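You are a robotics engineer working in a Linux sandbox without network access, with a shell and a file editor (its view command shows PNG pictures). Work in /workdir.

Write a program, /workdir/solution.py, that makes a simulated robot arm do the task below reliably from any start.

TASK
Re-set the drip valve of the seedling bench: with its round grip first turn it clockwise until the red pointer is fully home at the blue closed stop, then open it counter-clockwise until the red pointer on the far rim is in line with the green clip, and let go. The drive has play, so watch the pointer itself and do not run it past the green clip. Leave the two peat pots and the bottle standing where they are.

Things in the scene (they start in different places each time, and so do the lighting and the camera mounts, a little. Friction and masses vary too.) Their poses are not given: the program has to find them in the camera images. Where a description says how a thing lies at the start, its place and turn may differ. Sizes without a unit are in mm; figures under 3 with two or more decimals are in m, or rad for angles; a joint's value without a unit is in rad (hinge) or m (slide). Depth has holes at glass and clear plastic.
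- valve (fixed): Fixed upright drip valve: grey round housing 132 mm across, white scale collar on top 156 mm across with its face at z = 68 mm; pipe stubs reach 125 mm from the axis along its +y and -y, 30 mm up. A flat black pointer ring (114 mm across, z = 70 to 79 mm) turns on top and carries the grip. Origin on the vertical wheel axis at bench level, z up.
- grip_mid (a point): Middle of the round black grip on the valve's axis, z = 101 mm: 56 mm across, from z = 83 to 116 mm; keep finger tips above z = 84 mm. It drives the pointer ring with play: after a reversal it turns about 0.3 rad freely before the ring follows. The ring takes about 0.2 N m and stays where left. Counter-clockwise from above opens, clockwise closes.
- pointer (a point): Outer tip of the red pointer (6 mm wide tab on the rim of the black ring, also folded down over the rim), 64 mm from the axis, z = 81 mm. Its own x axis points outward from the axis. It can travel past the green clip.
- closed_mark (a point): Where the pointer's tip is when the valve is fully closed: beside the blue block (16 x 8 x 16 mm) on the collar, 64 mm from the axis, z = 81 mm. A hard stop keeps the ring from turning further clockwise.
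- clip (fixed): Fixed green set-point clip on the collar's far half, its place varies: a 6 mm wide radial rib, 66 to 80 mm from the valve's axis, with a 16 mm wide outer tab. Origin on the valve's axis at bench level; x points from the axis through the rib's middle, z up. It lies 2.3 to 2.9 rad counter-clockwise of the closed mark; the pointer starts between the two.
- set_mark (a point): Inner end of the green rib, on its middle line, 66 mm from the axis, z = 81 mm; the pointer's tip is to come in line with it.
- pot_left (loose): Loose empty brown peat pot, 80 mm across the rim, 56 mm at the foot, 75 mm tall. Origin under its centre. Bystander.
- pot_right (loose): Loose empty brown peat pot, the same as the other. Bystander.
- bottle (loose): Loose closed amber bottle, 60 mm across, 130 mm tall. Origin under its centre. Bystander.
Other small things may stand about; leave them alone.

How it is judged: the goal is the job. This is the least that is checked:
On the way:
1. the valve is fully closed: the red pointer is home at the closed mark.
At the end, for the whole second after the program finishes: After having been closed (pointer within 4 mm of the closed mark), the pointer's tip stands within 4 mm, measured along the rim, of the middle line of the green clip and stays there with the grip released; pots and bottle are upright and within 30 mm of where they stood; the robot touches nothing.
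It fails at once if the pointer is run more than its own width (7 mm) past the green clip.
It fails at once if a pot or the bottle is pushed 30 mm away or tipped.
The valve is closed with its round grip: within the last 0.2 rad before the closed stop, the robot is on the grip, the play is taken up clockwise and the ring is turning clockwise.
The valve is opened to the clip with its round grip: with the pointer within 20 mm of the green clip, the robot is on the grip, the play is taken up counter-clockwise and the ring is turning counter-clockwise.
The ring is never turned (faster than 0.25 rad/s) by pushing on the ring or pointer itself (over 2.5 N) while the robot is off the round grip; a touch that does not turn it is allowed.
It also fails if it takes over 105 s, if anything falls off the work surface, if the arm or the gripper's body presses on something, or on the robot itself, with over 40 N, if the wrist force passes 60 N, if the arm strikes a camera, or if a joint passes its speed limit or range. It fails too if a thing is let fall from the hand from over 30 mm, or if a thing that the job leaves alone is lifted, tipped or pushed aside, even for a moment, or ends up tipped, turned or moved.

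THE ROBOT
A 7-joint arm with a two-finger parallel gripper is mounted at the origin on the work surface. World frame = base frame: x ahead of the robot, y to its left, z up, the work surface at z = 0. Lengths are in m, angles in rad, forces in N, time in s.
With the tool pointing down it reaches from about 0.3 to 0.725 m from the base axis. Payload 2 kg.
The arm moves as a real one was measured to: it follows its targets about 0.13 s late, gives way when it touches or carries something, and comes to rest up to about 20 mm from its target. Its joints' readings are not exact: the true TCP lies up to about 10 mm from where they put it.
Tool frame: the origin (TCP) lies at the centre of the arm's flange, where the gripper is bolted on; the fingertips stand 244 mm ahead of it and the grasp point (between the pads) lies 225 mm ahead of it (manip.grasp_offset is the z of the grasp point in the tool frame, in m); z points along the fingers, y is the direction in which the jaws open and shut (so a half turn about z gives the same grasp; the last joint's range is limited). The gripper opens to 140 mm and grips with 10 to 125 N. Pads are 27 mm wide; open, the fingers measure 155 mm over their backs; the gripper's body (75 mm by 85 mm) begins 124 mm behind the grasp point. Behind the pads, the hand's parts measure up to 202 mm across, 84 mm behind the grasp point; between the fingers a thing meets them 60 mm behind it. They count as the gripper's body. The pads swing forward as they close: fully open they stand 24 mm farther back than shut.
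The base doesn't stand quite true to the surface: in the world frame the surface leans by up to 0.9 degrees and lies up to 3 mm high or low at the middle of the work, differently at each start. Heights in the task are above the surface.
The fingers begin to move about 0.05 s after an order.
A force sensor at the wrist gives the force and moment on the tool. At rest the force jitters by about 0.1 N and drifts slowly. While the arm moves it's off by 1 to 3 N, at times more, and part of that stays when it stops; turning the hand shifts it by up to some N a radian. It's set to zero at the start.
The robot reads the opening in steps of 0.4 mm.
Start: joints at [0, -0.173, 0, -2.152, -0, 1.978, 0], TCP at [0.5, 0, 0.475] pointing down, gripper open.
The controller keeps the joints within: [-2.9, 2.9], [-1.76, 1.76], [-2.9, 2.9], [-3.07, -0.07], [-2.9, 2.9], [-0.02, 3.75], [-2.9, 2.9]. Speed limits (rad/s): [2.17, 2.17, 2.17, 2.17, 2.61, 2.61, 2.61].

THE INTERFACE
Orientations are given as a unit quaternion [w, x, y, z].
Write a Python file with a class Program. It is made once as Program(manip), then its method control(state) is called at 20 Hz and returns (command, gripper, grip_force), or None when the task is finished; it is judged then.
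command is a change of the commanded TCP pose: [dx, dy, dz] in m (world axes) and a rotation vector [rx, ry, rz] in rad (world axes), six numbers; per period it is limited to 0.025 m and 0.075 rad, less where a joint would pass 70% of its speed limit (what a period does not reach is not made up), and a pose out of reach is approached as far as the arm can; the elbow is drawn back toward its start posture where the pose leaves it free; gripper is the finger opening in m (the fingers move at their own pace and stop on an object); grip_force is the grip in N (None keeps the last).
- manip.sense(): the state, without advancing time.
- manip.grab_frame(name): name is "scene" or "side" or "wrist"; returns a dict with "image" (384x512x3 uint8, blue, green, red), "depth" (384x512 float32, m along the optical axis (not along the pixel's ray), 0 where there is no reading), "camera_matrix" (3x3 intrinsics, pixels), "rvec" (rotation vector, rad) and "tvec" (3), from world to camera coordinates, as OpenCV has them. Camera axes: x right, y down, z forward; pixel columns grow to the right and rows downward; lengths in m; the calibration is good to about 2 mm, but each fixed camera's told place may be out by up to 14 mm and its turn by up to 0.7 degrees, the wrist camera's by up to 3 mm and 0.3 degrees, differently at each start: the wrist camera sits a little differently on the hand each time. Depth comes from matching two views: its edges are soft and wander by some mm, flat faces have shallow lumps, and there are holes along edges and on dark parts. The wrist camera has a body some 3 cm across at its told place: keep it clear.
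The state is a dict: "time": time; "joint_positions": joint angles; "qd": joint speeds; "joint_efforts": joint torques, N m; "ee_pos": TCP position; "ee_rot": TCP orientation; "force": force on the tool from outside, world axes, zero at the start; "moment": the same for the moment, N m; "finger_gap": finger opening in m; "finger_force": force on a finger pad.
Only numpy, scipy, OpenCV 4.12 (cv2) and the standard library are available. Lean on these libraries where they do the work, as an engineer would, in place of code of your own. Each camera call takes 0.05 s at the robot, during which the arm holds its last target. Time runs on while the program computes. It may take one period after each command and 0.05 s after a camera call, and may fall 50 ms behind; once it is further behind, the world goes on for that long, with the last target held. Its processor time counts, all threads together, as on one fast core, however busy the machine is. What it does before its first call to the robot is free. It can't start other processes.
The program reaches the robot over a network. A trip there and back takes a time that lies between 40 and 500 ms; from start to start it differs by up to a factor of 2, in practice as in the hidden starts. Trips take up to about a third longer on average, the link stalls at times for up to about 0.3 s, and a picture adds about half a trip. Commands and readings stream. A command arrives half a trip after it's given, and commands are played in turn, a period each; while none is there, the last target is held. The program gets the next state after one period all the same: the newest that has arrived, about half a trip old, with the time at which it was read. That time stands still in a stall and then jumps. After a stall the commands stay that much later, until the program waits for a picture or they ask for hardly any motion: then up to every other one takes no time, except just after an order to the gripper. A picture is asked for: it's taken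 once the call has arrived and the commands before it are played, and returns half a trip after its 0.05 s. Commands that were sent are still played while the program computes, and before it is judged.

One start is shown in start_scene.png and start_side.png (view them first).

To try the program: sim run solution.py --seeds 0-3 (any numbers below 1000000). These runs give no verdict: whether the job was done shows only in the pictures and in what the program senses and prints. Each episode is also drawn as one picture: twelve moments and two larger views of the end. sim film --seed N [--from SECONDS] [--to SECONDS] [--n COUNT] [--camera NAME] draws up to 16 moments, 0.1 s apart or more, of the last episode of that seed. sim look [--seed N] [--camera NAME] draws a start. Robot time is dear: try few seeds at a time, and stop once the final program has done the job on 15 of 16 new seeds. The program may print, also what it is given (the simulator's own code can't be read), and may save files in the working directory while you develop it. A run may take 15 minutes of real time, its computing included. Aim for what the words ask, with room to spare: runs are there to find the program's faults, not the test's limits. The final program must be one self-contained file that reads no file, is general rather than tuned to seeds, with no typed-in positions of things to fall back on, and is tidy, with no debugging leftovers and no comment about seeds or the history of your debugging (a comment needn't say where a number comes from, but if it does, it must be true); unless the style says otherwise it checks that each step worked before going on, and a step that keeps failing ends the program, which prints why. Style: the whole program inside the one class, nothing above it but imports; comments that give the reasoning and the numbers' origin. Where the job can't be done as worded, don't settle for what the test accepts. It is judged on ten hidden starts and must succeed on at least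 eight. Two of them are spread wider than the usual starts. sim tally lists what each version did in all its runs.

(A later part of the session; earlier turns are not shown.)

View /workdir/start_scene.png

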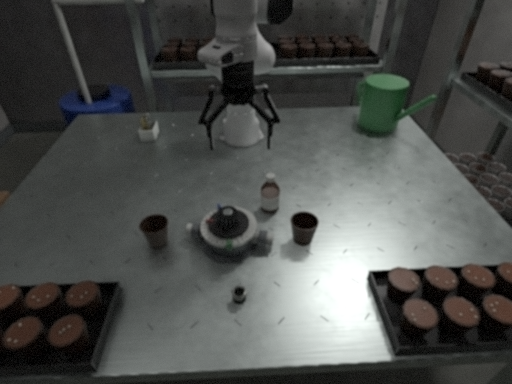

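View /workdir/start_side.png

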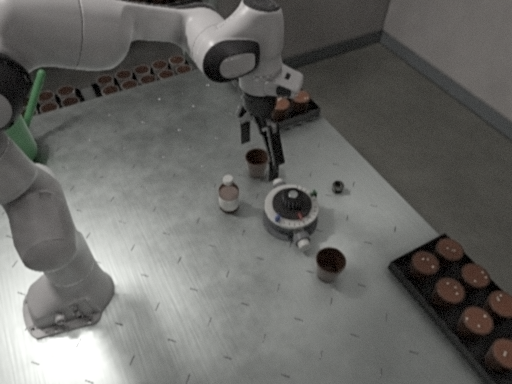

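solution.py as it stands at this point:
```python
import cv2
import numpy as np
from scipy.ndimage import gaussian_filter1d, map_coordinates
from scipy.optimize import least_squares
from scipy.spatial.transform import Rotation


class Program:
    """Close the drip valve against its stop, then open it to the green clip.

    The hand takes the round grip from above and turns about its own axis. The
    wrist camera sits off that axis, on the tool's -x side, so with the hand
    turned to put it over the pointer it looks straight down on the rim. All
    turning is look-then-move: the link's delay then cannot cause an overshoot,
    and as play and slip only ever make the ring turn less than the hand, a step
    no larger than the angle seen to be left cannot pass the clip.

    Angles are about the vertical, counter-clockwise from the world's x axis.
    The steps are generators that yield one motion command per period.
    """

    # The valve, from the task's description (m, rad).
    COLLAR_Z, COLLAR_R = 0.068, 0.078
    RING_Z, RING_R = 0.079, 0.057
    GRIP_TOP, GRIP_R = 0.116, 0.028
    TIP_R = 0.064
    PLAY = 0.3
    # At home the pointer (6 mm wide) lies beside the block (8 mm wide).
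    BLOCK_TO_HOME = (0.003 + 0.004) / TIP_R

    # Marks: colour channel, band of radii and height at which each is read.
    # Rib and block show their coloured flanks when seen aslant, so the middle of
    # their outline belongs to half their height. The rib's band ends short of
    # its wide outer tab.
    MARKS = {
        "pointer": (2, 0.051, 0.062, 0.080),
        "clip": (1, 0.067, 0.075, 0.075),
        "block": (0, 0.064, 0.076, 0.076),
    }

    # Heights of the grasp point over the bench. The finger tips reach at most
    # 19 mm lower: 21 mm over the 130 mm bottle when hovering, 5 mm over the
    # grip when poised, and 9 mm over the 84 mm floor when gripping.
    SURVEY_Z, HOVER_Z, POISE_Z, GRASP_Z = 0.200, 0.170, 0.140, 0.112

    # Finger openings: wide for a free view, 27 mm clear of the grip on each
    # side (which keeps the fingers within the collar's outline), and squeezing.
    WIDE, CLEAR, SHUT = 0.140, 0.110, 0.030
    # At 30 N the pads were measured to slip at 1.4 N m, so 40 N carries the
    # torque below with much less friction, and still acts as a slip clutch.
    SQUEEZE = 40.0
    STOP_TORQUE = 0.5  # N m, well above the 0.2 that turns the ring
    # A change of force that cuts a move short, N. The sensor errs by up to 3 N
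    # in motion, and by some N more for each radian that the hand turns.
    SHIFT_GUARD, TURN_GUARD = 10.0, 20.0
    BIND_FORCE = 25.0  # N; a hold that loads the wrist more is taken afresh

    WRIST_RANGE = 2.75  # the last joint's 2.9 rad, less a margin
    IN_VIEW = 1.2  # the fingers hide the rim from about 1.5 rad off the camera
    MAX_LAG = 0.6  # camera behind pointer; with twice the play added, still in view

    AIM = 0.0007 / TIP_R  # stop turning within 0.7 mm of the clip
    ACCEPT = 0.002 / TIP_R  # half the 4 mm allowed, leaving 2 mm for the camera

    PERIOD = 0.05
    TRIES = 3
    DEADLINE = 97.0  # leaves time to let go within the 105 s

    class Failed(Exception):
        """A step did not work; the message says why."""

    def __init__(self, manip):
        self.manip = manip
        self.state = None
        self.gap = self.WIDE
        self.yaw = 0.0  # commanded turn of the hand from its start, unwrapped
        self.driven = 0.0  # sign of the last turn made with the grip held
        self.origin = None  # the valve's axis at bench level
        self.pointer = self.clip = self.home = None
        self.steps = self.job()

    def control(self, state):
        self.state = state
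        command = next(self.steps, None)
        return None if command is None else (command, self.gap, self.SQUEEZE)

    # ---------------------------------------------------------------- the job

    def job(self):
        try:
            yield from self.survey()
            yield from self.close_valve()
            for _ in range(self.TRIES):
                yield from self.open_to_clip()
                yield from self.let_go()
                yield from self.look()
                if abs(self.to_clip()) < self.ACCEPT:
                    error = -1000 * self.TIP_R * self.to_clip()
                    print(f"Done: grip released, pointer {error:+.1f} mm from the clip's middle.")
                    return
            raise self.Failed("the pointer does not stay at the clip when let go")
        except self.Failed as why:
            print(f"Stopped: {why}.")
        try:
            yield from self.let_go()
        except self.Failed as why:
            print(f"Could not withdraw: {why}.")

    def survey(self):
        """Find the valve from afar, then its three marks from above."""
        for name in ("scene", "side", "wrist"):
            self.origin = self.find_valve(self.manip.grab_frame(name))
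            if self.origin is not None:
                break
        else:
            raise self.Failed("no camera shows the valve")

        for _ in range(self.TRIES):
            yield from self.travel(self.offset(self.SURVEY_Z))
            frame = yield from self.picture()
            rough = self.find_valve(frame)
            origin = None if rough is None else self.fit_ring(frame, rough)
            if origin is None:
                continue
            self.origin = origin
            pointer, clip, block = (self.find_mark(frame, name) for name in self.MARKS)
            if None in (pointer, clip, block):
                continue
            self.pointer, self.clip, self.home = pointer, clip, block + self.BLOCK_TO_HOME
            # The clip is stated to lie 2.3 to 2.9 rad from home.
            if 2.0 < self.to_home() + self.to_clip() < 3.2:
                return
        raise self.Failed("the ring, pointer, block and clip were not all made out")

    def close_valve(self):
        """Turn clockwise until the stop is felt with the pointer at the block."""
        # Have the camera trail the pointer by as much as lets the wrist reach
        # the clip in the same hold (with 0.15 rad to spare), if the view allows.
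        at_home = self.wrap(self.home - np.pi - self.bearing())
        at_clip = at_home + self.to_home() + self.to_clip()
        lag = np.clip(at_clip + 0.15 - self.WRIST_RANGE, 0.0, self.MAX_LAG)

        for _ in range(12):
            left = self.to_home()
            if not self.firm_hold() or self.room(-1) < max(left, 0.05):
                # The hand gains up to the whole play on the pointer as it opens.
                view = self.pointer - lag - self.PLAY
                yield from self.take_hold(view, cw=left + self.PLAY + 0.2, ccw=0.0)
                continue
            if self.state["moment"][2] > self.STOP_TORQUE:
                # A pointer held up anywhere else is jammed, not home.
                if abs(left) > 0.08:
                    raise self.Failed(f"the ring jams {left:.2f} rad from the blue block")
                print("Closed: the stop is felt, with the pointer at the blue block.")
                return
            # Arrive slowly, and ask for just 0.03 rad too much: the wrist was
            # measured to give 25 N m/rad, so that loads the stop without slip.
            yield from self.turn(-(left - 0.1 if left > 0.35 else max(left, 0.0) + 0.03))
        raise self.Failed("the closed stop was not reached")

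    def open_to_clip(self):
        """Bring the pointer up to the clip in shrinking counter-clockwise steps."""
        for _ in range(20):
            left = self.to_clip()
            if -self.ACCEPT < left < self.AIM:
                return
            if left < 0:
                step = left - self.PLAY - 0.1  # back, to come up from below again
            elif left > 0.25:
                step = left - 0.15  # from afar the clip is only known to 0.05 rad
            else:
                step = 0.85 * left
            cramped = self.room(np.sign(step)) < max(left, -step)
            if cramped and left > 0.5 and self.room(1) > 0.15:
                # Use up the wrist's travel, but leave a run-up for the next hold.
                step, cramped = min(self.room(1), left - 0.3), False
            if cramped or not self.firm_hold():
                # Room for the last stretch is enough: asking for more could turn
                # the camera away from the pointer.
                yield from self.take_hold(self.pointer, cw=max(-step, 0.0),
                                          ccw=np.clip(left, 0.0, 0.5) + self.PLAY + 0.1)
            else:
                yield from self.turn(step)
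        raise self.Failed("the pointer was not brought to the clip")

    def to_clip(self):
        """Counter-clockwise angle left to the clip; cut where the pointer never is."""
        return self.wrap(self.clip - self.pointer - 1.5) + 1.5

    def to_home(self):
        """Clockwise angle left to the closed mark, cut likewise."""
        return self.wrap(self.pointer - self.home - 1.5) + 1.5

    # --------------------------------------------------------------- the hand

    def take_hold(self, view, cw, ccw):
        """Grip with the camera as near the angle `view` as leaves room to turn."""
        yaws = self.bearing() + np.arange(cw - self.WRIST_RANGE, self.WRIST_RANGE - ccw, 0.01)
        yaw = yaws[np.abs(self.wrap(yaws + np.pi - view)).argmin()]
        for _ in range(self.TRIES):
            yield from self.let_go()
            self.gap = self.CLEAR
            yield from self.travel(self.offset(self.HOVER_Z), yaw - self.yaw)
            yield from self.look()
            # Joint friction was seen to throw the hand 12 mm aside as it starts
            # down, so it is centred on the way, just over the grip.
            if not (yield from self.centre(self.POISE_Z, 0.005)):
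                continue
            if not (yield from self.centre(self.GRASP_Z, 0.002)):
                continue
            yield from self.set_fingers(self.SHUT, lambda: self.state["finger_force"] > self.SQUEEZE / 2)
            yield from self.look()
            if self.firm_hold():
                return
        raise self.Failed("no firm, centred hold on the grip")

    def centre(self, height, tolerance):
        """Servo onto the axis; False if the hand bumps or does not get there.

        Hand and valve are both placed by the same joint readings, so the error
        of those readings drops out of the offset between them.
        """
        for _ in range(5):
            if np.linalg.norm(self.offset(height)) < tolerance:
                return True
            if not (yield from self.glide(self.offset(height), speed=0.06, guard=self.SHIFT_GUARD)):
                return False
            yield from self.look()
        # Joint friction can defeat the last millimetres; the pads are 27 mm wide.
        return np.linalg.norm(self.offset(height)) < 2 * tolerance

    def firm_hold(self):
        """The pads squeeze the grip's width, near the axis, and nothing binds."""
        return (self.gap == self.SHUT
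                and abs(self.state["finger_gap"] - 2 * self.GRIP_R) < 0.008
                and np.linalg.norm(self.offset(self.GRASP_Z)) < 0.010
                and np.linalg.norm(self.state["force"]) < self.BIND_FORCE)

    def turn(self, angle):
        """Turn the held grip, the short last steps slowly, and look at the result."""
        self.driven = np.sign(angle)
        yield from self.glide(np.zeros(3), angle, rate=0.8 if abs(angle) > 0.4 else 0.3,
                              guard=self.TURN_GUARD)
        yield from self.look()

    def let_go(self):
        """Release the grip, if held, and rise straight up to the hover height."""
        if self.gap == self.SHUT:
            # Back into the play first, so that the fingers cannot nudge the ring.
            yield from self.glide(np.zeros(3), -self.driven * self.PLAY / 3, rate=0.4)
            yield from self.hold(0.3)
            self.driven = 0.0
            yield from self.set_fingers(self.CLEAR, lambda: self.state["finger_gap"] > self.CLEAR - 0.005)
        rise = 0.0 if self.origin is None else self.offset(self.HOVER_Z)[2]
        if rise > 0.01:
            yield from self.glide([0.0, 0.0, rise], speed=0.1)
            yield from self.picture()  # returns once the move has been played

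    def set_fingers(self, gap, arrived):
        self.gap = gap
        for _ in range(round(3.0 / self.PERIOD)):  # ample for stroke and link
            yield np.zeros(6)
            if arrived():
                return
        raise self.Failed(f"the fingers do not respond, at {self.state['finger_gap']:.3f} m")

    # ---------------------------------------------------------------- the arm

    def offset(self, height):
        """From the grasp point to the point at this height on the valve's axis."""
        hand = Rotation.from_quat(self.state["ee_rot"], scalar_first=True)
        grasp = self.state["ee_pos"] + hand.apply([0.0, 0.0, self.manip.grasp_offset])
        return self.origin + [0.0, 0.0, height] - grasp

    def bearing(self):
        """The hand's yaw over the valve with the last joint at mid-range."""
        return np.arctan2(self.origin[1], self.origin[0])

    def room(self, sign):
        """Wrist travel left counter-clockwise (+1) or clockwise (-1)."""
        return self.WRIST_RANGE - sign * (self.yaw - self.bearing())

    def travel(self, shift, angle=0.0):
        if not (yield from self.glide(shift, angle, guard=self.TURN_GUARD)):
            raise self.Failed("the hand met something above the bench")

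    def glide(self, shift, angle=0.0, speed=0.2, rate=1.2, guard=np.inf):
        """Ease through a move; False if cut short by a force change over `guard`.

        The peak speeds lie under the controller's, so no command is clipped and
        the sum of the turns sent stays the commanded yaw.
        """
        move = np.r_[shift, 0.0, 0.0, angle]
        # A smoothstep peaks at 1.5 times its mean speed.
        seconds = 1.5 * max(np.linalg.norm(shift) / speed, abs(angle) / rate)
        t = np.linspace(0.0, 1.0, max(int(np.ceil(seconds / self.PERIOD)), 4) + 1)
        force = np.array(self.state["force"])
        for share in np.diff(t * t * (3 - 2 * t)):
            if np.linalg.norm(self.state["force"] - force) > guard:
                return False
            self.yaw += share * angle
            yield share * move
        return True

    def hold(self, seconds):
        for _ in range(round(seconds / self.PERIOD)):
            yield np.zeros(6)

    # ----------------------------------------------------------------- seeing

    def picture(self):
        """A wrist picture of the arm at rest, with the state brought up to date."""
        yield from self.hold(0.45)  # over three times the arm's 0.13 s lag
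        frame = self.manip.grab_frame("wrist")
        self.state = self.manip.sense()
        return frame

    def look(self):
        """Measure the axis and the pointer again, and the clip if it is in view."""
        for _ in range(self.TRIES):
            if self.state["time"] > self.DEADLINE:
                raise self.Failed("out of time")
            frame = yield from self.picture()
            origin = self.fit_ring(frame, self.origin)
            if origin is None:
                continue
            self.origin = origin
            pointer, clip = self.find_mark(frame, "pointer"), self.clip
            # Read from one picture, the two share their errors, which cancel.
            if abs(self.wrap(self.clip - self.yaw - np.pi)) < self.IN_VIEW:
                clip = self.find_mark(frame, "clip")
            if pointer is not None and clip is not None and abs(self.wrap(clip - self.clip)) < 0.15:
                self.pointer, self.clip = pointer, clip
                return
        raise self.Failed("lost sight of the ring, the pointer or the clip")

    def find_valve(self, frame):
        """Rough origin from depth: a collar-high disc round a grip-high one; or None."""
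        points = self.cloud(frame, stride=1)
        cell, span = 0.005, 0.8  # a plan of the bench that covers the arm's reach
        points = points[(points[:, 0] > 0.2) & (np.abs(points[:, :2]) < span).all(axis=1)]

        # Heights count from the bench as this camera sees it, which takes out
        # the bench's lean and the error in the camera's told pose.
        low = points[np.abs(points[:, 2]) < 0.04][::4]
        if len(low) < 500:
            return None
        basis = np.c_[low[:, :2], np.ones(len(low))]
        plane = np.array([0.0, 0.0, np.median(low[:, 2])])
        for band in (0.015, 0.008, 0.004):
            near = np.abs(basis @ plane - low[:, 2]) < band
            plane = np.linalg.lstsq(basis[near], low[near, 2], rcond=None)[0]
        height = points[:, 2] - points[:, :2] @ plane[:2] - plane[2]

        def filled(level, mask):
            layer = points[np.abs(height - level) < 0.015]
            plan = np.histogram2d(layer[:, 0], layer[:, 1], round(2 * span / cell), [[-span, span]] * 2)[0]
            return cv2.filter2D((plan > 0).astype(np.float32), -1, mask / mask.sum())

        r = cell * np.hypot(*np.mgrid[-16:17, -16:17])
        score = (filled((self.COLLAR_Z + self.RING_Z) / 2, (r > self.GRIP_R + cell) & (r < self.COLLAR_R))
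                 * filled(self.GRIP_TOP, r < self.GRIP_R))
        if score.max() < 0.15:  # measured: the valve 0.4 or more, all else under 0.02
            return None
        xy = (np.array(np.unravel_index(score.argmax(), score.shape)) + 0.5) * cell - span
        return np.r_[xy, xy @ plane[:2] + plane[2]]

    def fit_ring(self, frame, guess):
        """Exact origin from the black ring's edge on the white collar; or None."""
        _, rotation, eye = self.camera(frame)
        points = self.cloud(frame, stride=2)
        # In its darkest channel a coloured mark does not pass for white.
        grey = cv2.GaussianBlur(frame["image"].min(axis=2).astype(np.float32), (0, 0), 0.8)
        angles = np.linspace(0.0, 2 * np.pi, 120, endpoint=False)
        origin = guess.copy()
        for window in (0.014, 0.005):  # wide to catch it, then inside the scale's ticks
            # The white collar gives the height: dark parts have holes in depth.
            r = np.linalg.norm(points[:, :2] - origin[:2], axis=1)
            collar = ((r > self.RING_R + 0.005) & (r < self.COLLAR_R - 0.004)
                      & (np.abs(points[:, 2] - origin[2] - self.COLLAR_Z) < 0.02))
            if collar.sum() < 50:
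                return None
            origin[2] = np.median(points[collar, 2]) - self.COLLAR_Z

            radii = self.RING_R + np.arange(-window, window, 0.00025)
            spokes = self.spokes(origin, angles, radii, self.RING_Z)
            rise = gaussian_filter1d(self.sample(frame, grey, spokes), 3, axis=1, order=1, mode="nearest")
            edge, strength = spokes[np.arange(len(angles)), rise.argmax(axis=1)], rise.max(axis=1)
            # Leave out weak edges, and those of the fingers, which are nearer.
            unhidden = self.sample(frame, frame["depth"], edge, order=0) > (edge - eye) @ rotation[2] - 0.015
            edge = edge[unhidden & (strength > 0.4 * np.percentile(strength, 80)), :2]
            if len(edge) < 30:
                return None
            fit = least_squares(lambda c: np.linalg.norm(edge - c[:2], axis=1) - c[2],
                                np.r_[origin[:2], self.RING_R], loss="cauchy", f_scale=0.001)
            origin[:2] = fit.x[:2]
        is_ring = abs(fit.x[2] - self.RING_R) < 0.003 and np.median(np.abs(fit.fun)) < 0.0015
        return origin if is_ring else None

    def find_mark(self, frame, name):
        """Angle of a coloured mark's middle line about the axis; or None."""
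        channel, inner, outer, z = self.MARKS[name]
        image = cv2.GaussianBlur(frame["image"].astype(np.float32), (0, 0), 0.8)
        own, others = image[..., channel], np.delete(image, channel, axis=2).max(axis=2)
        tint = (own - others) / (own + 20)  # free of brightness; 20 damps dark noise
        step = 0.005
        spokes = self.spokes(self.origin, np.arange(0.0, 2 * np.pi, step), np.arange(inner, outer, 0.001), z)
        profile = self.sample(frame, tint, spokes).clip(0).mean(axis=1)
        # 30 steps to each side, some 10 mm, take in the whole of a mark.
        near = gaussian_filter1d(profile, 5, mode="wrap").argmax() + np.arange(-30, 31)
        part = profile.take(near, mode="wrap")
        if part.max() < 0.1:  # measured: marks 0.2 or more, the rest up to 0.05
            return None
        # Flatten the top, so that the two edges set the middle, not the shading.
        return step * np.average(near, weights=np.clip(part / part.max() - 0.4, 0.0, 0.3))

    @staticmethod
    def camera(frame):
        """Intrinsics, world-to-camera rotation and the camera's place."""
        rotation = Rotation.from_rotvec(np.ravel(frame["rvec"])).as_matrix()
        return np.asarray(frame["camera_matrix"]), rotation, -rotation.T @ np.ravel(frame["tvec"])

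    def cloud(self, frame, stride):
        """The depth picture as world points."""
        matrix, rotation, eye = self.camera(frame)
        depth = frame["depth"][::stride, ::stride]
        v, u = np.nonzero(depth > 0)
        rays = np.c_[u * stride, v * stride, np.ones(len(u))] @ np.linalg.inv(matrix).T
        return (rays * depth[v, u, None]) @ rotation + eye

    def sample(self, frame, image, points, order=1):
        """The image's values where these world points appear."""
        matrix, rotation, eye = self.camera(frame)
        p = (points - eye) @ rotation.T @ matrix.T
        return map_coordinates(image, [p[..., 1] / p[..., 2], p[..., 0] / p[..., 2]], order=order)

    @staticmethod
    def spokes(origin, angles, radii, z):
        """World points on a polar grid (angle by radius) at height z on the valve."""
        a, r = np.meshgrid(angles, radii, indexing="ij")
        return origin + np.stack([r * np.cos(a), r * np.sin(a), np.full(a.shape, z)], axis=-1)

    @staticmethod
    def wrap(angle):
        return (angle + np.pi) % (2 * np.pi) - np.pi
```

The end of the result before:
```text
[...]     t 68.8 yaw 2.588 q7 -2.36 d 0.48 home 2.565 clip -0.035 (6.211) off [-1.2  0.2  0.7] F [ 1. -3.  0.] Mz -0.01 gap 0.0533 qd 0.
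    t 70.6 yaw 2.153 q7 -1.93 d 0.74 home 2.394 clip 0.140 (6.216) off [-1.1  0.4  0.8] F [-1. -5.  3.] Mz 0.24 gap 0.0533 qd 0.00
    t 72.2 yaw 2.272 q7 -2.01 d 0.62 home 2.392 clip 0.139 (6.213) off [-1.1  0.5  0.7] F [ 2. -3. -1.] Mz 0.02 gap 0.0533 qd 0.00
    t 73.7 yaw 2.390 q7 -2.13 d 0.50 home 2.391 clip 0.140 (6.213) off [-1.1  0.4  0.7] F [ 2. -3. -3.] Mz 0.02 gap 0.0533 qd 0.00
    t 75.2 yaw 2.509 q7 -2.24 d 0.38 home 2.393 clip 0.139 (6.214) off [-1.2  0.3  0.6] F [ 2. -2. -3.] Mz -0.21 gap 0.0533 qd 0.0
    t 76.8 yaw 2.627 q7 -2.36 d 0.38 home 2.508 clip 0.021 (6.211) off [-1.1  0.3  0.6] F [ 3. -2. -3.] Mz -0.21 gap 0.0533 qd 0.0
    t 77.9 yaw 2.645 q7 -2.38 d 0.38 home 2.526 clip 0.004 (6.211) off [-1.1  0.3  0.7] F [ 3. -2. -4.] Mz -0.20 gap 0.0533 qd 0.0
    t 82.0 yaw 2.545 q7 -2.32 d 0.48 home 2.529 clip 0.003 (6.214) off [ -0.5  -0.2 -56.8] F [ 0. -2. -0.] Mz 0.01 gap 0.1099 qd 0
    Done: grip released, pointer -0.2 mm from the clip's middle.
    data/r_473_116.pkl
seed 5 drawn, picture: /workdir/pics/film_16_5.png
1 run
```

```bash
cd /workdir; sim run solution.py --seeds 100-107
```

```text
seed 100: ran (33.12 s, 0.09 s of it while the program computed)
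  peaks (forces smoothed over 0.04 s; joint_speed as a share of its limit): {'wrist_N': 8.97, 'joint_speed': 0.37}
  printed:
    Closed: the stop is felt, with the pointer at the blue block.
    Done: grip released, pointer +0.1 mm from the clip's middle.
seed 101: ran (61.29 s, 0.08 s of it while the program computed)
  peaks (forces smoothed over 0.04 s; joint_speed as a share of its limit): {'wrist_N': 9.3, 'joint_speed': 0.46}
  printed:
    Closed: the stop is felt, with the pointer at the blue block.
    Done: grip released, pointer -0.8 mm from the clip's middle.
seed 102: ran (34.63 s, 0.09 s of it while the program computed)
  peaks (forces smoothed over 0.04 s; joint_speed as a share of its limit): {'wrist_N': 8.43, 'joint_speed': 0.38}
  printed:
    Closed: the stop is felt, with the pointer at the blue block.
    Done: grip released, pointer -0.3 mm from the clip's middle.
seed 103: ran (59.04 s, 0.07 s of it while the program computed)
  peaks (forces smoothed over 0.04 s; joint_speed as a share of its limit): {'wrist_N': 6.78, 'joint_speed': 0.45}
  printed:
    Closed: the stop is felt, with the pointer at the blue block.
    Done: grip released, pointer -0.3 mm from the clip's middle.
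seed 104: ran (31.48 s, 0.09 s of it while the program computed)
  peaks (forces smoothed over 0.04 s; joint_speed as a share of its limit): {'wrist_N': 5.08, 'joint_speed': 0.38}
  printed:
    Closed: the stop is felt, with the pointer at the blue block.
    Done: grip released, pointer -0.2 mm from the clip's middle.
seed 105: ran (32.92 s, 0.08 s of it while the program computed)
  peaks (forces smoothed over 0.04 s; joint_speed as a share of its limit): {'wrist_N': 7.54, 'joint_speed': 0.41}
  printed:
    Closed: the stop is felt, with the pointer at the blue block.
    Done: grip released, pointer -0.1 mm from the clip's middle.
seed 106: ran (50.82 s, 0.08 s of it while the program computed)
  peaks (forces smoothed over 0.04 s; joint_speed as a share of its limit): {'wrist_N': 8.13, 'joint_speed': 0.46}
  printed:
    Closed: the stop is felt, with the pointer at the blue block.
    Done: grip released, pointer -0.2 mm from the clip's middle.
seed 107: ran (56.78 s, 0.09 s of it while the program computed)
  peaks (forces smoothed over 0.04 s; joint_speed as a share of its limit): {'wrist_N': 7.58, 'joint_speed': 0.46}
  printed:
    Closed: the stop is felt, with the pointer at the blue block.
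    Done: grip released, pointer -0.3 mm from the clip's middle.
seed 100 drawn, picture: /workdir/pics/film_24_100.png
seed 101 drawn, picture: /workdir/pics/film_24_101.png
seed 102 drawn, picture: /workdir/pics/film_24_102.png
seed 103 drawn, picture: /workdir/pics/film_24_103.png
seed 104 drawn, picture: /workdir/pics/film_24_104.png
seed 105 drawn, picture: /workdir/pics/film_24_105.png
seed 106 drawn, picture: /workdir/pics/film_24_106.png
seed 107 drawn, picture: /workdir/pics/film_24_107.png
8 run
```

```bash
cd /workdir; sim run solution.py --seeds 108-115 | grep -v drawn; cat > v6.py <<'E'
import cv2,glob,numpy as np
W=[];S=[]
for s in range(100,116):
    im=cv2.imread(glob.glob(f'pics/film_*_{s}.png')[0])
    w=im[675+110:675+290,200:440].astype('f');w=(w*235/np.percentile(w,97)).clip(0,255).astype('u1')
    w=cv2.resize(w,None,fx=2,fy=2,interpolation=cv2.INTER_CUBIC);cv2.putText(w,str(s),(5,25),0,.8,(0,255,255),2);W.append(w)
    p=cv2.resize(np.hstack([im[60:200,70:240],im[510:650,970:1140]]),None,fx=1.5,fy=1.5);p=cv2.convertScaleAbs(p,alpha=1.3);cv2.putText(p,str(s),(5,25),0,.8,(0,255,255),2);S.append(p)
for n,L in(('a',W),('b',S)):cv2.imwrite(n+'.png',np.vstack([np.hstack(L[i:i+4]) for i in range(0,16,4)]))
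E
python3 v6.py
```

View /workdir/a.png

View /workdir/b.png

```text
seed 108: ran (6.2 s, 0.25 s of it while the program computed)
  peaks (forces smoothed over 0.04 s; joint_speed as a share of its limit): {'wrist_N': 1.22, 'joint_speed': 0.15}
  printed:
    Stopped: the ring, pointer, block and clip were not all made out.
seed 109: ran (32.88 s, 0.08 s of it while the program computed)
  peaks (forces smoothed over 0.04 s; joint_speed as a share of its limit): {'wrist_N': 7.12, 'joint_speed': 0.4}
  printed:
    Closed: the stop is felt, with the pointer at the blue block.
    Done: grip released, pointer +0.0 mm from the clip's middle.
seed 110: ran (33.6 s, 0.08 s of it while the program computed)
  peaks (forces smoothed over 0.04 s; joint_speed as a share of its limit): {'wrist_N': 5.81, 'joint_speed': 0.38}
  printed:
    Closed: the stop is felt, with the pointer at the blue block.
    Done: grip released, pointer -0.2 mm from the clip's middle.
seed 111: ran (48.68 s, 0.09 s of it while the program computed)
  peaks (forces smoothed over 0.04 s; joint_speed as a share of its limit): {'wrist_N': 8.09, 'joint_speed': 0.46}
  printed:
    Closed: the stop is felt, with the pointer at the blue block.
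    Done: grip released, pointer -0.3 mm from the clip's middle.
seed 112: ran (33.42 s, 0.09 s of it while the program computed)
  peaks (forces smoothed over 0.04 s; joint_speed as a share of its limit): {'wrist_N': 7.47, 'joint_speed': 0.4}
  printed:
    Closed: the stop is felt, with the pointer at the blue block.
    Done: grip released, pointer -0.2 mm from the clip's middle.
seed 113: ran (32.92 s, 0.08 s of it while the program computed)
  peaks (forces smoothed over 0.04 s; joint_speed as a share of its limit): {'wrist_N': 6.97, 'joint_speed': 0.4}
  printed:
    Closed: the stop is felt, with the pointer at the blue block.
    Done: grip released, pointer -0.1 mm from the clip's middle.
seed 114: ran (58.0 s, 0.08 s of it while the program computed)
  peaks (forces smoothed over 0.04 s; joint_speed as a share of its limit): {'wrist_N': 8.64, 'joint_speed': 0.46}
  printed:
    Closed: the stop is felt, with the pointer at the blue block.
    Done: grip released, pointer -0.4 mm from the clip's middle.
seed 115: ran (53.19 s, 0.08 s of it while the program computed)
  peaks (forces smoothed over 0.04 s; joint_speed as a share of its limit): {'wrist_N': 8.86, 'joint_speed': 0.46}
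  printed:
    Closed: the stop is felt, with the pointer at the blue block.
    Done: grip released, pointer -0.5 mm from the clip's middle.
8 run
```

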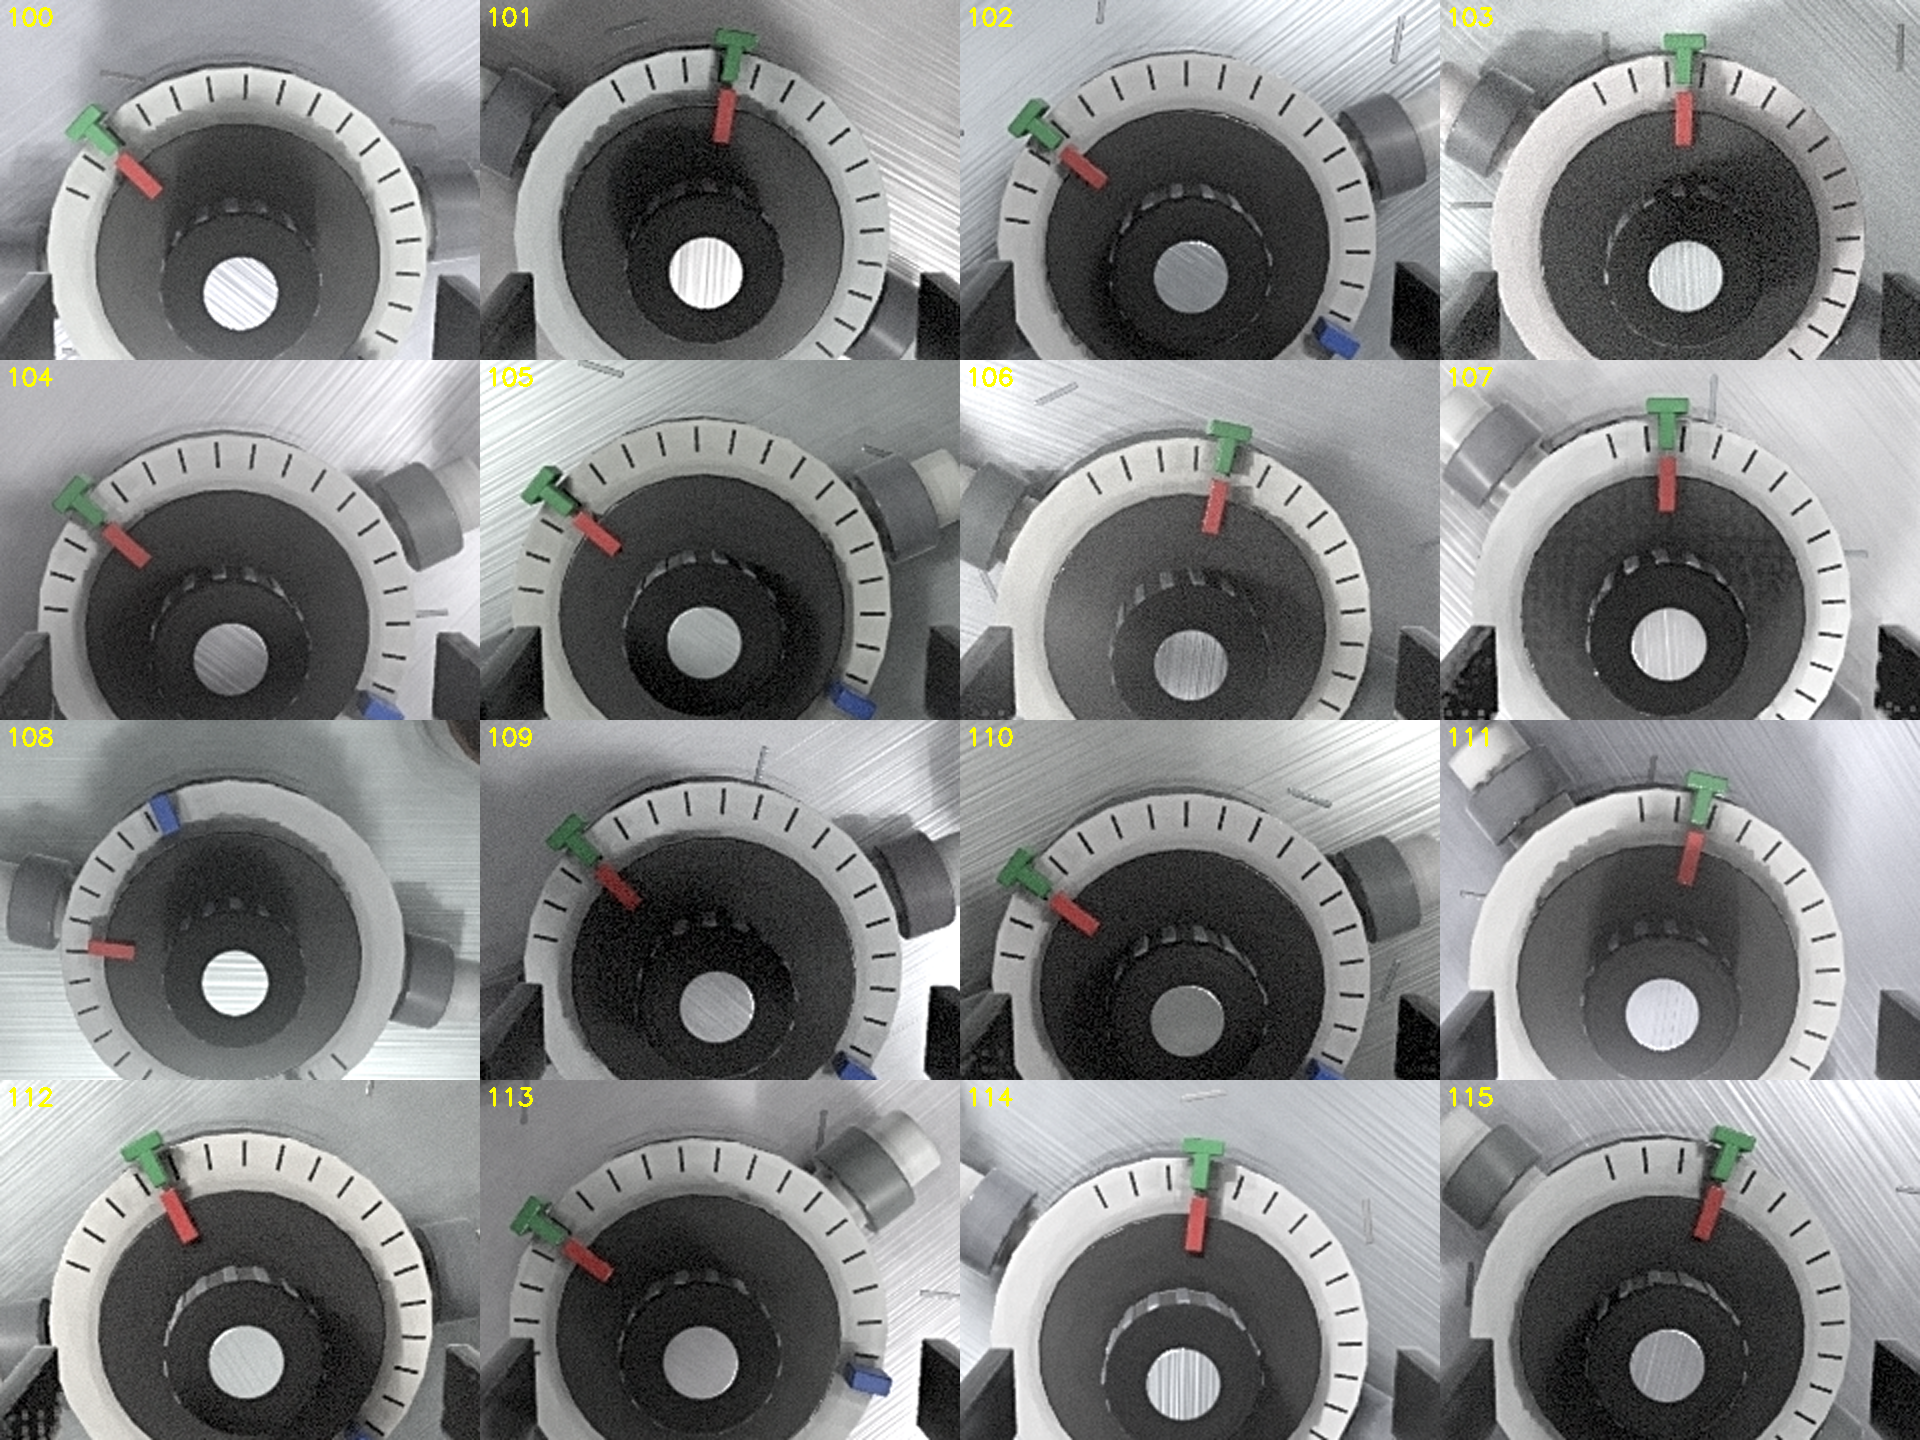

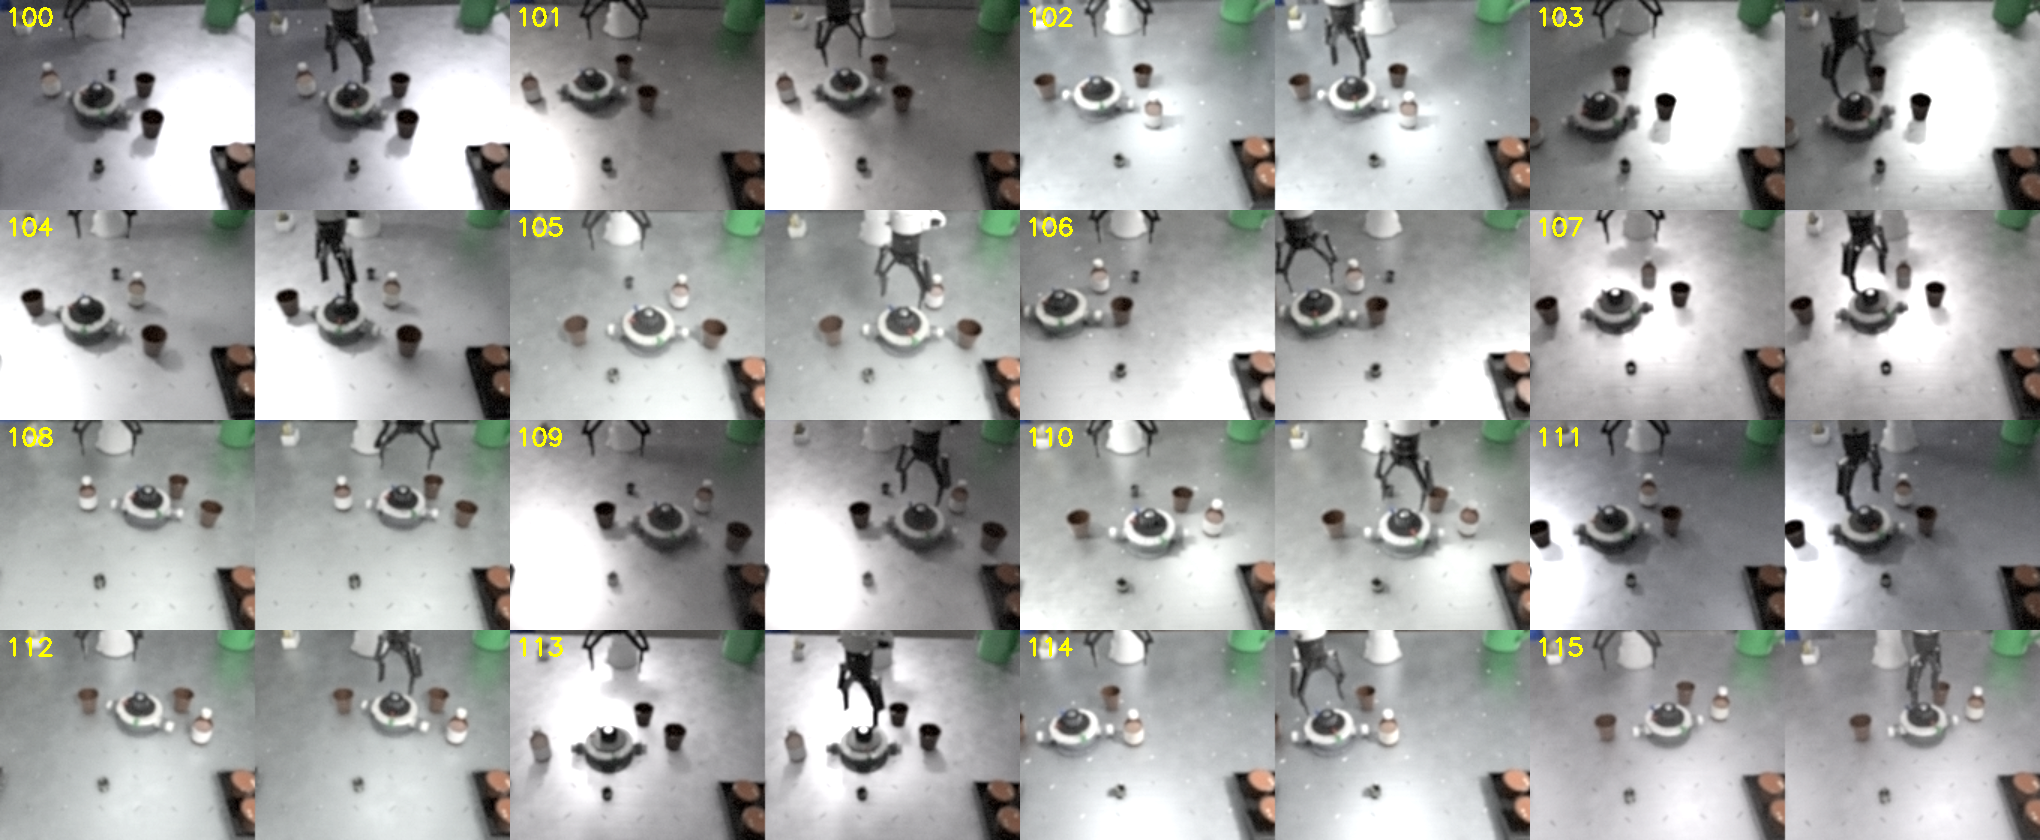

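View /workdir/pics/film_32_108.png

```bash
cd /workdir; ls pics/*108*; python3 - <<'E'
import cv2,glob,numpy as np
im=cv2.imread(glob.glob('pics/film_*_108.png')[0])[675:,:600]
cv2.imwrite('a.png',cv2.resize(im[110:370,190:450],None,fx=4,fy=4,interpolation=cv2.INTER_CUBIC))
f=cv2.GaussianBlur(im.astype('f'),(0,0),.9)
t=(f[...,1]-np.maximum(f[...,0],f[...,2]))/(f[...,1]+20)
v,u=np.unravel_index(t[250:350].argmax(),t[250:350].shape);v+=250
np.set_printoptions(linewidth=200);print(u,v);print((100*t[v-22:v+6,u-12:u+12]).astype(int))
E
```

View /workdir/a.png

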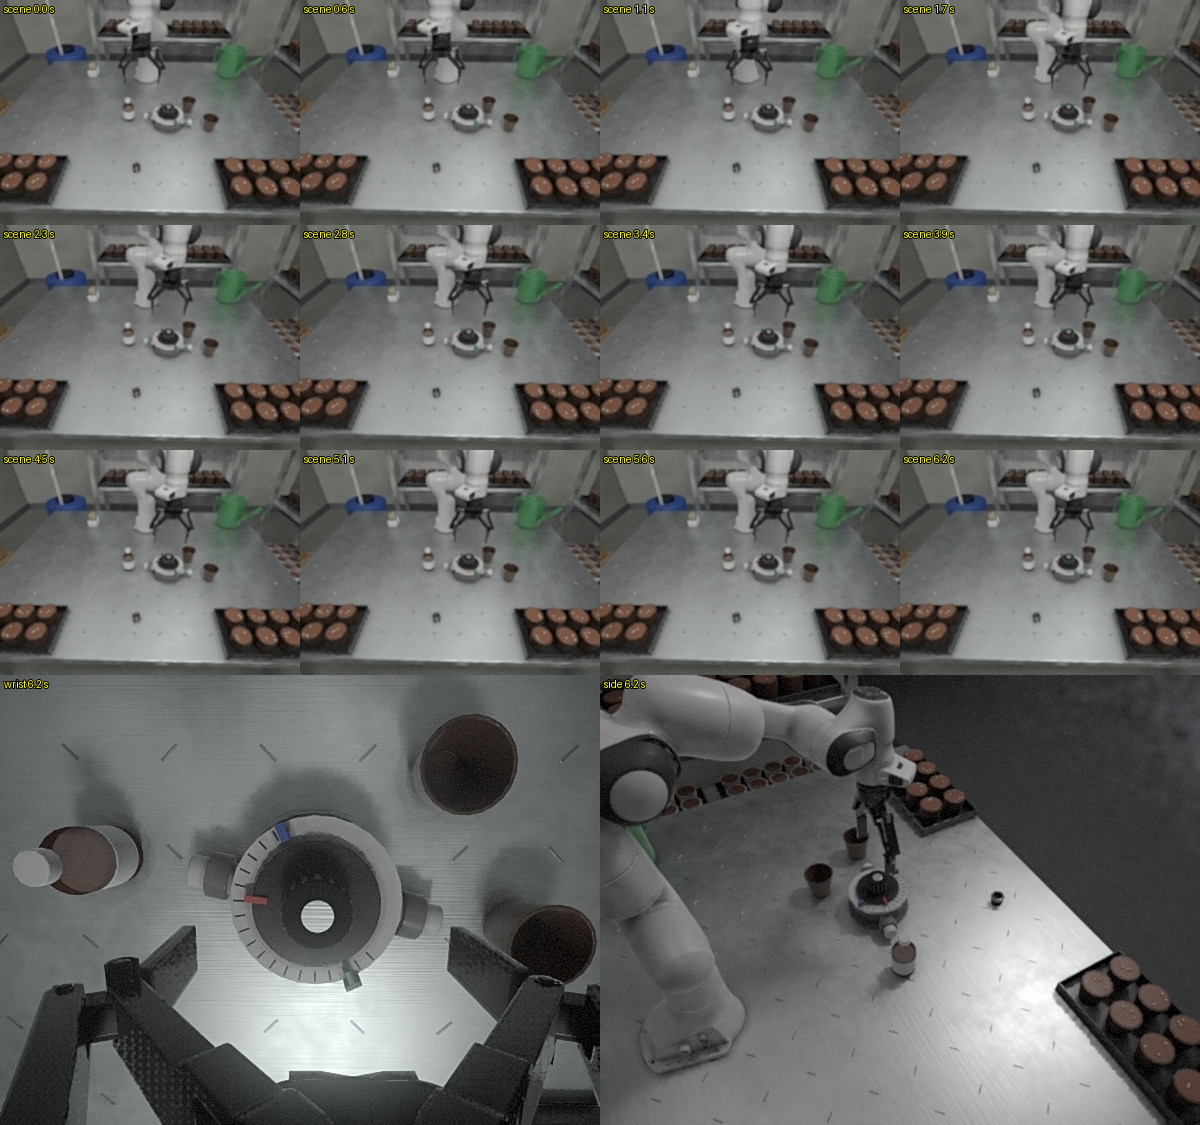

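```text
pics/film_32_108.png
352 309
[[0 0 0 0 0 0 0 0 0 0 0 0 0 0 0 0 0 0 0 0 0 0 0 0]
 [0 0 0 0 0 0 0 0 0 0 0 0 0 0 0 0 0 0 0 0 0 0 0 0]
 [0 0 0 0 0 0 0 0 0 0 0 0 0 0 0 0 0 0 0 0 0 0 0 0]
 [0 0 0 0 0 0 0 0 0 0 0 0 0 0 0 0 0 0 0 0 0 0 0 0]
 [0 0 0 0 0 0 1 1 1 1 0 0 0 0 0 0 0 0 0 0 0 0 0 0]
 [0 0 0 0 1 1 1 1 1 1 0 0 0 0 0 0 0 0 0 0 0 0 0 0]
 [0 0 0 1 1 1 2 2 2 1 1 0 0 0 0 0 0 0 0 0 0 0 0 0]
 [0 0 0 1 2 2 2 3 3 2 2 1 0 0 0 0 0 0 0 0 0 0 0 0]
 [0 0 0 1 2 3 3 4 4 3 2 2 1 0 0 0 0 0 0 0 0 0 0 0]
 [0 0 1 1 3 4 4 5 4 4 3 2 1 1 0 0 0 0 0 0 0 0 0 0]
 [0 0 1 2 3 4 5 5 5 5 4 3 2 1 0 0 0 0 0 0 0 0 0 0]
 [0 0 1 2 3 4 5 5 5 5 5 4 3 2 1 0 0 0 0 0 0 0 0 0]
 [0 0 1 2 3 4 5 5 6 6 5 4 3 2 1 1 1 0 0 0 0 0 0 0]
 [0 0 1 1 3 4 5 6 6 6 6 5 4 3 2 1 1 1 0 0 0 0 0 0]
 [0 0 0 1 2 4 5 6 6 6 6 5 4 3 2 2 1 1 1 0 0 0 0 0]
 [0 0 0 1 2 4 5 6 6 6 6 6 5 4 3 2 2 1 1 0 0 0 0 0]
 [0 0 0 1 2 3 5 5 6 6 6 6 5 5 4 3 2 2 1 1 0 0 0 0]
 [0 0 0 1 2 3 4 5 5 6 6 6 6 5 4 4 3 3 2 1 1 0 0 0]
 [0 0 0 0 1 3 4 5 5 5 6 6 6 5 5 5 4 4 3 2 1 1 0 0]
 [0 0 0 0 1 2 4 4 5 5 6 6 6 6 6 5 5 5 4 3 2 1 0 0]
 [0 0 0 0 1 2 3 4 5 5 6 6 6 6 6 6 5 5 5 4 3 2 1 0]
 [0 0 0 0 1 2 3 4 5 5 6 6 6 6 6 6 6 5 5 5 4 2 1 0]
 [0 0 0 0 0 1 3 4 5 5 6 6 7 6 6 6 6 6 5 5 4 2 1 0]
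 [0 0 0 0 1 2 3 4 5 6 6 6 6 6 6 6 6 5 5 4 3 2 1 0]
 [0 0 0 0 1 2 3 4 5 6 6 6 6 6 6 5 5 4 3 2 2 1 0 0]
 [0 0 0 0 1 2 3 4 5 5 5 6 5 5 4 4 3 3 2 1 1 0 0 0]
 [0 0 0 0 1 2 3 4 5 5 5 5 4 3 3 2 2 1 1 1 0 0 0 0]
 [0 0 0 0 0 1 2 4 4 4 4 3 3 2 1 1 1 0 0 0 0 0 0 0]]
```

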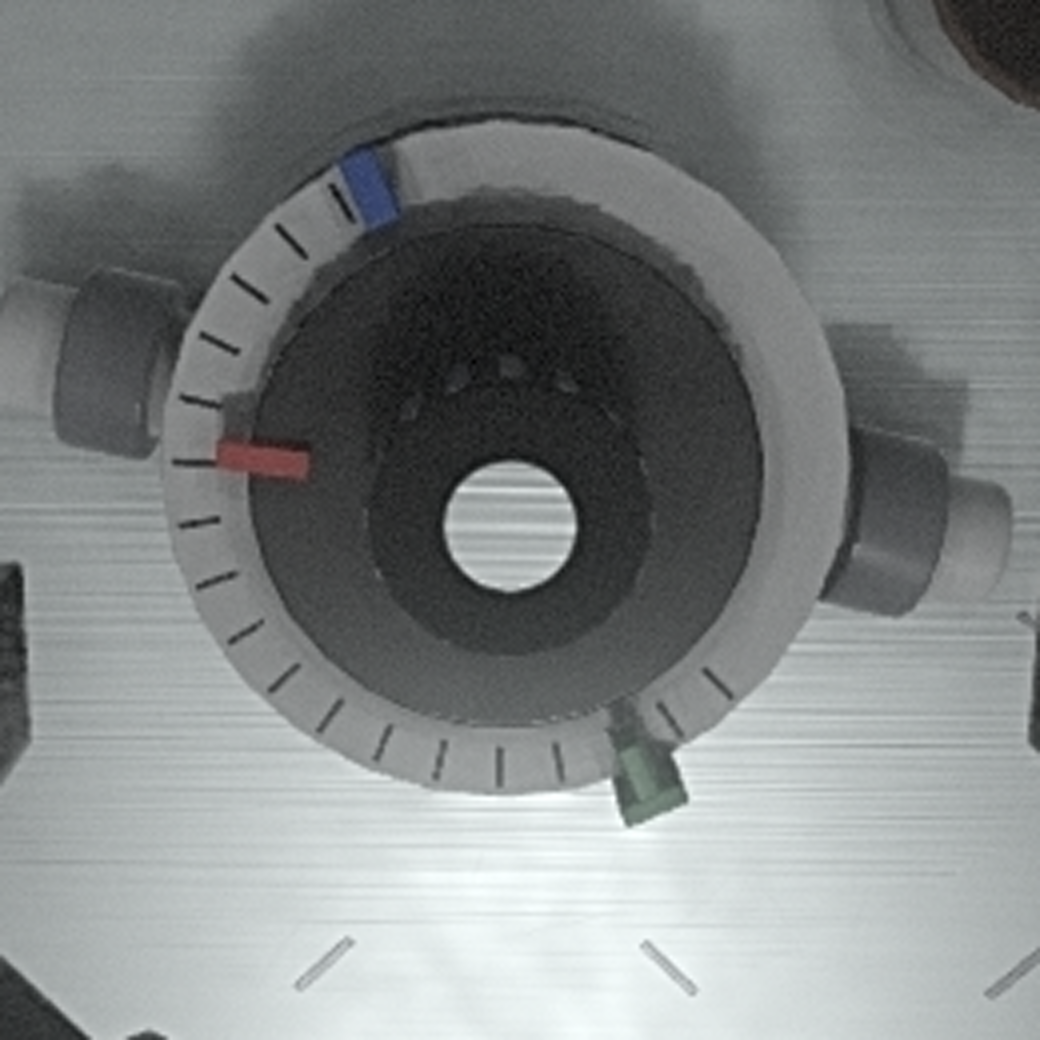

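```bash
cd /workdir; cp solution.py v1.py; python3 - <<'E'
s=open('solution.py').read()
def rep(a,b):
    global s
    assert s.count(a)==1,a
    s=s.replace(a,b)
a=s.index("        for _ in range(self.TRIES):\n            yield from self.travel(self.offset(self.SURVEY_Z))")
b=s.index("            # The clip is stated")
s=s[:a]+'''        # Glare depends on the viewpoint, so each further try turns the hand,
        # which swings the camera some 80 mm aside; marks already seen are kept.
        marks = {}
        for yaw in (0.0, 1.2, -1.2):
            yield from self.travel(self.offset(self.SURVEY_Z), yaw - self.yaw)
            frame = yield from self.picture()
            rough = self.find_valve(frame)
            if rough is None:
                continue
            origin = self.fit_ring(frame, rough)
            self.origin = rough if origin is None else origin
            if origin is None:
                continue
            for name in self.MARKS:
                angle = self.find_mark(frame, name)
                if angle is not None:
                    marks[name] = angle
            if len(marks) < len(self.MARKS):
                continue
            self.pointer, self.clip = marks["pointer"], marks["clip"]
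            self.home = marks["block"] + self.BLOCK_TO_HOME
'''+s[b:]
a=s.index("            pointer, clip = self.find_mark(frame, \"pointer\"), self.clip")
b=s.index("    def find_valve")
s=s[:a]+'''            pointer = self.find_mark(frame, "pointer")
            if pointer is None:
                continue
            self.pointer = pointer
            # Read from one picture, the two share their errors, which cancel.
            # The clip is fixed: if it is not made out, its last sighting stands.
            if abs(self.wrap(self.clip - self.yaw - np.pi)) < self.IN_VIEW:
                clip = self.find_mark(frame, "clip")
                if clip is not None and abs(self.wrap(clip - self.clip)) < 0.15:
                    self.clip = clip
            return
        raise self.Failed("lost sight of the ring or the pointer")

'''+s[b:]
rep("  # from afar the clip is only known to 0.05 rad","  # 10 mm short, as the clip was seen from afar")
rep('''        # 30 steps to each side''','''        profile -= np.median(profile)  # the light's own tint
        # 30 steps to each side''')
rep('''        if part.max() < 0.1:  # measured: marks 0.2 or more, the rest up to 0.05
            return None
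''','''        # Marks were measured at 0.2 or more, but at about 0.05 under glare; one
        # that faint counts if it stands well out from the rest of the circle.
        rest = np.delete(profile, near % len(profile)).max()
        if part.max() < np.clip(3 * rest, 0.03, 0.1):
            return None
''')
open('solution.py','w').write(s)
E
cat > v7.py <<'E'
import numpy as np,pickle,glob,solution,v1
P=solution.Program(None);Q=v1.Program(None)
res={k:[] for k in('same','glare','grey')};miss={'pointer':0,'clip':0,'block':0};n=0;false=0
for fn in glob.glob('data/r_*'):
    fr,ok=pickle.load(open(fn,'rb'))
    for i,o,p,c in ok[::2]:
        f=fr[i][0];P.origin=Q.origin=o;n+=1
        im=f['image'].astype('f');g=im.mean(2,keepdims=True)
        pale=dict(f,image=(g+(im-g)*.25).round().astype('u1'))
        for m in P.MARKS:
            a,b,c2=Q.find_mark(f,m),P.find_mark(f,m),P.find_mark(pale,m)
            if a is None:
                if b is not None:print('new detection',m,round(b,3),round(c,3),'off camera',round(P.wrap(b-fr[i][2]-np.pi),2))
                continue
            res['same'].append(P.wrap(a-b))
            if c2 is None: miss[m]+=1
            else: res['glare'].append(P.wrap(a-c2))
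print(n,miss,{k:np.abs(v).max().round(4) for k,v in res.items() if v})
E
python3 v7.py; cat solution.py tail.txt > dbg.py; sim run dbg.py --seeds 108 | cut -c1-140
```

```text
new detection block 3.361 0.086 off camera -1.88
new detection block 3.582 6.215 off camera -1.75
59 {'pointer': 0, 'clip': 0, 'block': 0} {'same': np.float64(0.0005), 'glare': np.float64(0.0017)}
seed 108: ran (32.87 s, 0.08 s of it while the program computed)
  peaks (forces smoothed over 0.04 s; joint_speed as a share of its limit): {'wrist_N': 8.58, 'joint_speed': 0.41}
  printed:
    t  4.1 yaw 0.635 q7 -0.35 d 0.90 home 0.969 clip 2.053 (0.443) off [  0.6  -4.  -57. ] F [ 0. -0.  0.] Mz 0.01 gap 0.1099 qd 0.005
    t  5.8 yaw 0.635 q7 -0.36 d 0.90 home 0.968 clip 2.053 (0.443) off [  0.5  -0.9 -28.6] F [ 0. -0. -0.] Mz -0.00 gap 0.1099 qd 0.002
    t  7.4 yaw 0.635 q7 -0.36 d 0.90 home 0.968 clip 2.053 (0.443) off [ 0.1 -1.   0.1] F [ 0. -1.  0.] Mz 0.01 gap 0.1099 qd 0.003
    t  8.9 yaw 0.635 q7 -0.36 d 0.85 home 0.919 clip 2.102 (0.443) off [ 2.5  1.2 -0.5] F [-1. -1.  2.] Mz 0.01 gap 0.0533 qd 0.002
    t 11.4 yaw -0.184 q7 0.42 d 1.14 home 0.398 clip 2.624 (0.443) off [ 2.6 -1.2 -0.5] F [-0.  1.  1.] Mz 0.20 gap 0.0533 qd 0.003
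    t 13.8 yaw -0.482 q7 0.72 d 1.15 home 0.105 clip 2.917 (0.443) off [ 1.9 -2.  -0.5] F [-0.  1. -1.] Mz 0.22 gap 0.0533 qd 0.003
    t 15.4 yaw -0.617 q7 0.84 d 1.18 home 0.001 clip 3.020 (0.443) off [ 1.7 -2.2 -0.5] F [-0.  1. -1.] Mz 0.73 gap 0.0533 qd 0.003
    Closed: the stop is felt, with the pointer at the blue block.
    t 21.7 yaw 2.254 q7 -1.97 d 0.79 home 2.483 clip 0.539 (0.443) off [-1.6  2.4 -0.6] F [ 1. -1. -2.] Mz -0.21 gap 0.0533 qd 0.002
    t 24.6 yaw 2.643 q7 -2.36 d 0.79 home 2.868 clip 0.173 (0.462) off [-2.3  1.9 -0.6] F [ 1. -2. -2.] Mz -0.21 gap 0.0533 qd 0.002
    t 26.3 yaw 2.790 q7 -2.50 d 0.79 home 3.015 clip 0.026 (0.462) off [-2.6  1.6 -0.6] F [ 1. -1. -1.] Mz -0.20 gap 0.0533 qd 0.001
    t 27.4 yaw 2.811 q7 -2.53 d 0.79 home 3.035 clip 0.004 (0.461) off [-2.6  1.6 -0.6] F [ 1. -1. -1.] Mz -0.21 gap 0.0533 qd 0.003
    t 31.4 yaw 2.711 q7 -2.47 d 0.89 home 3.035 clip 0.001 (0.458) off [ -4.8   1.6 -51.8] F [-0. -1. -0.] Mz -0.02 gap 0.1099 qd 0.002
    Done: grip released, pointer -0.1 mm from the clip's middle.
    data/r_483_131.pkl
seed 108 drawn, picture: /workdir/pics/film_33_108.png
1 run
```

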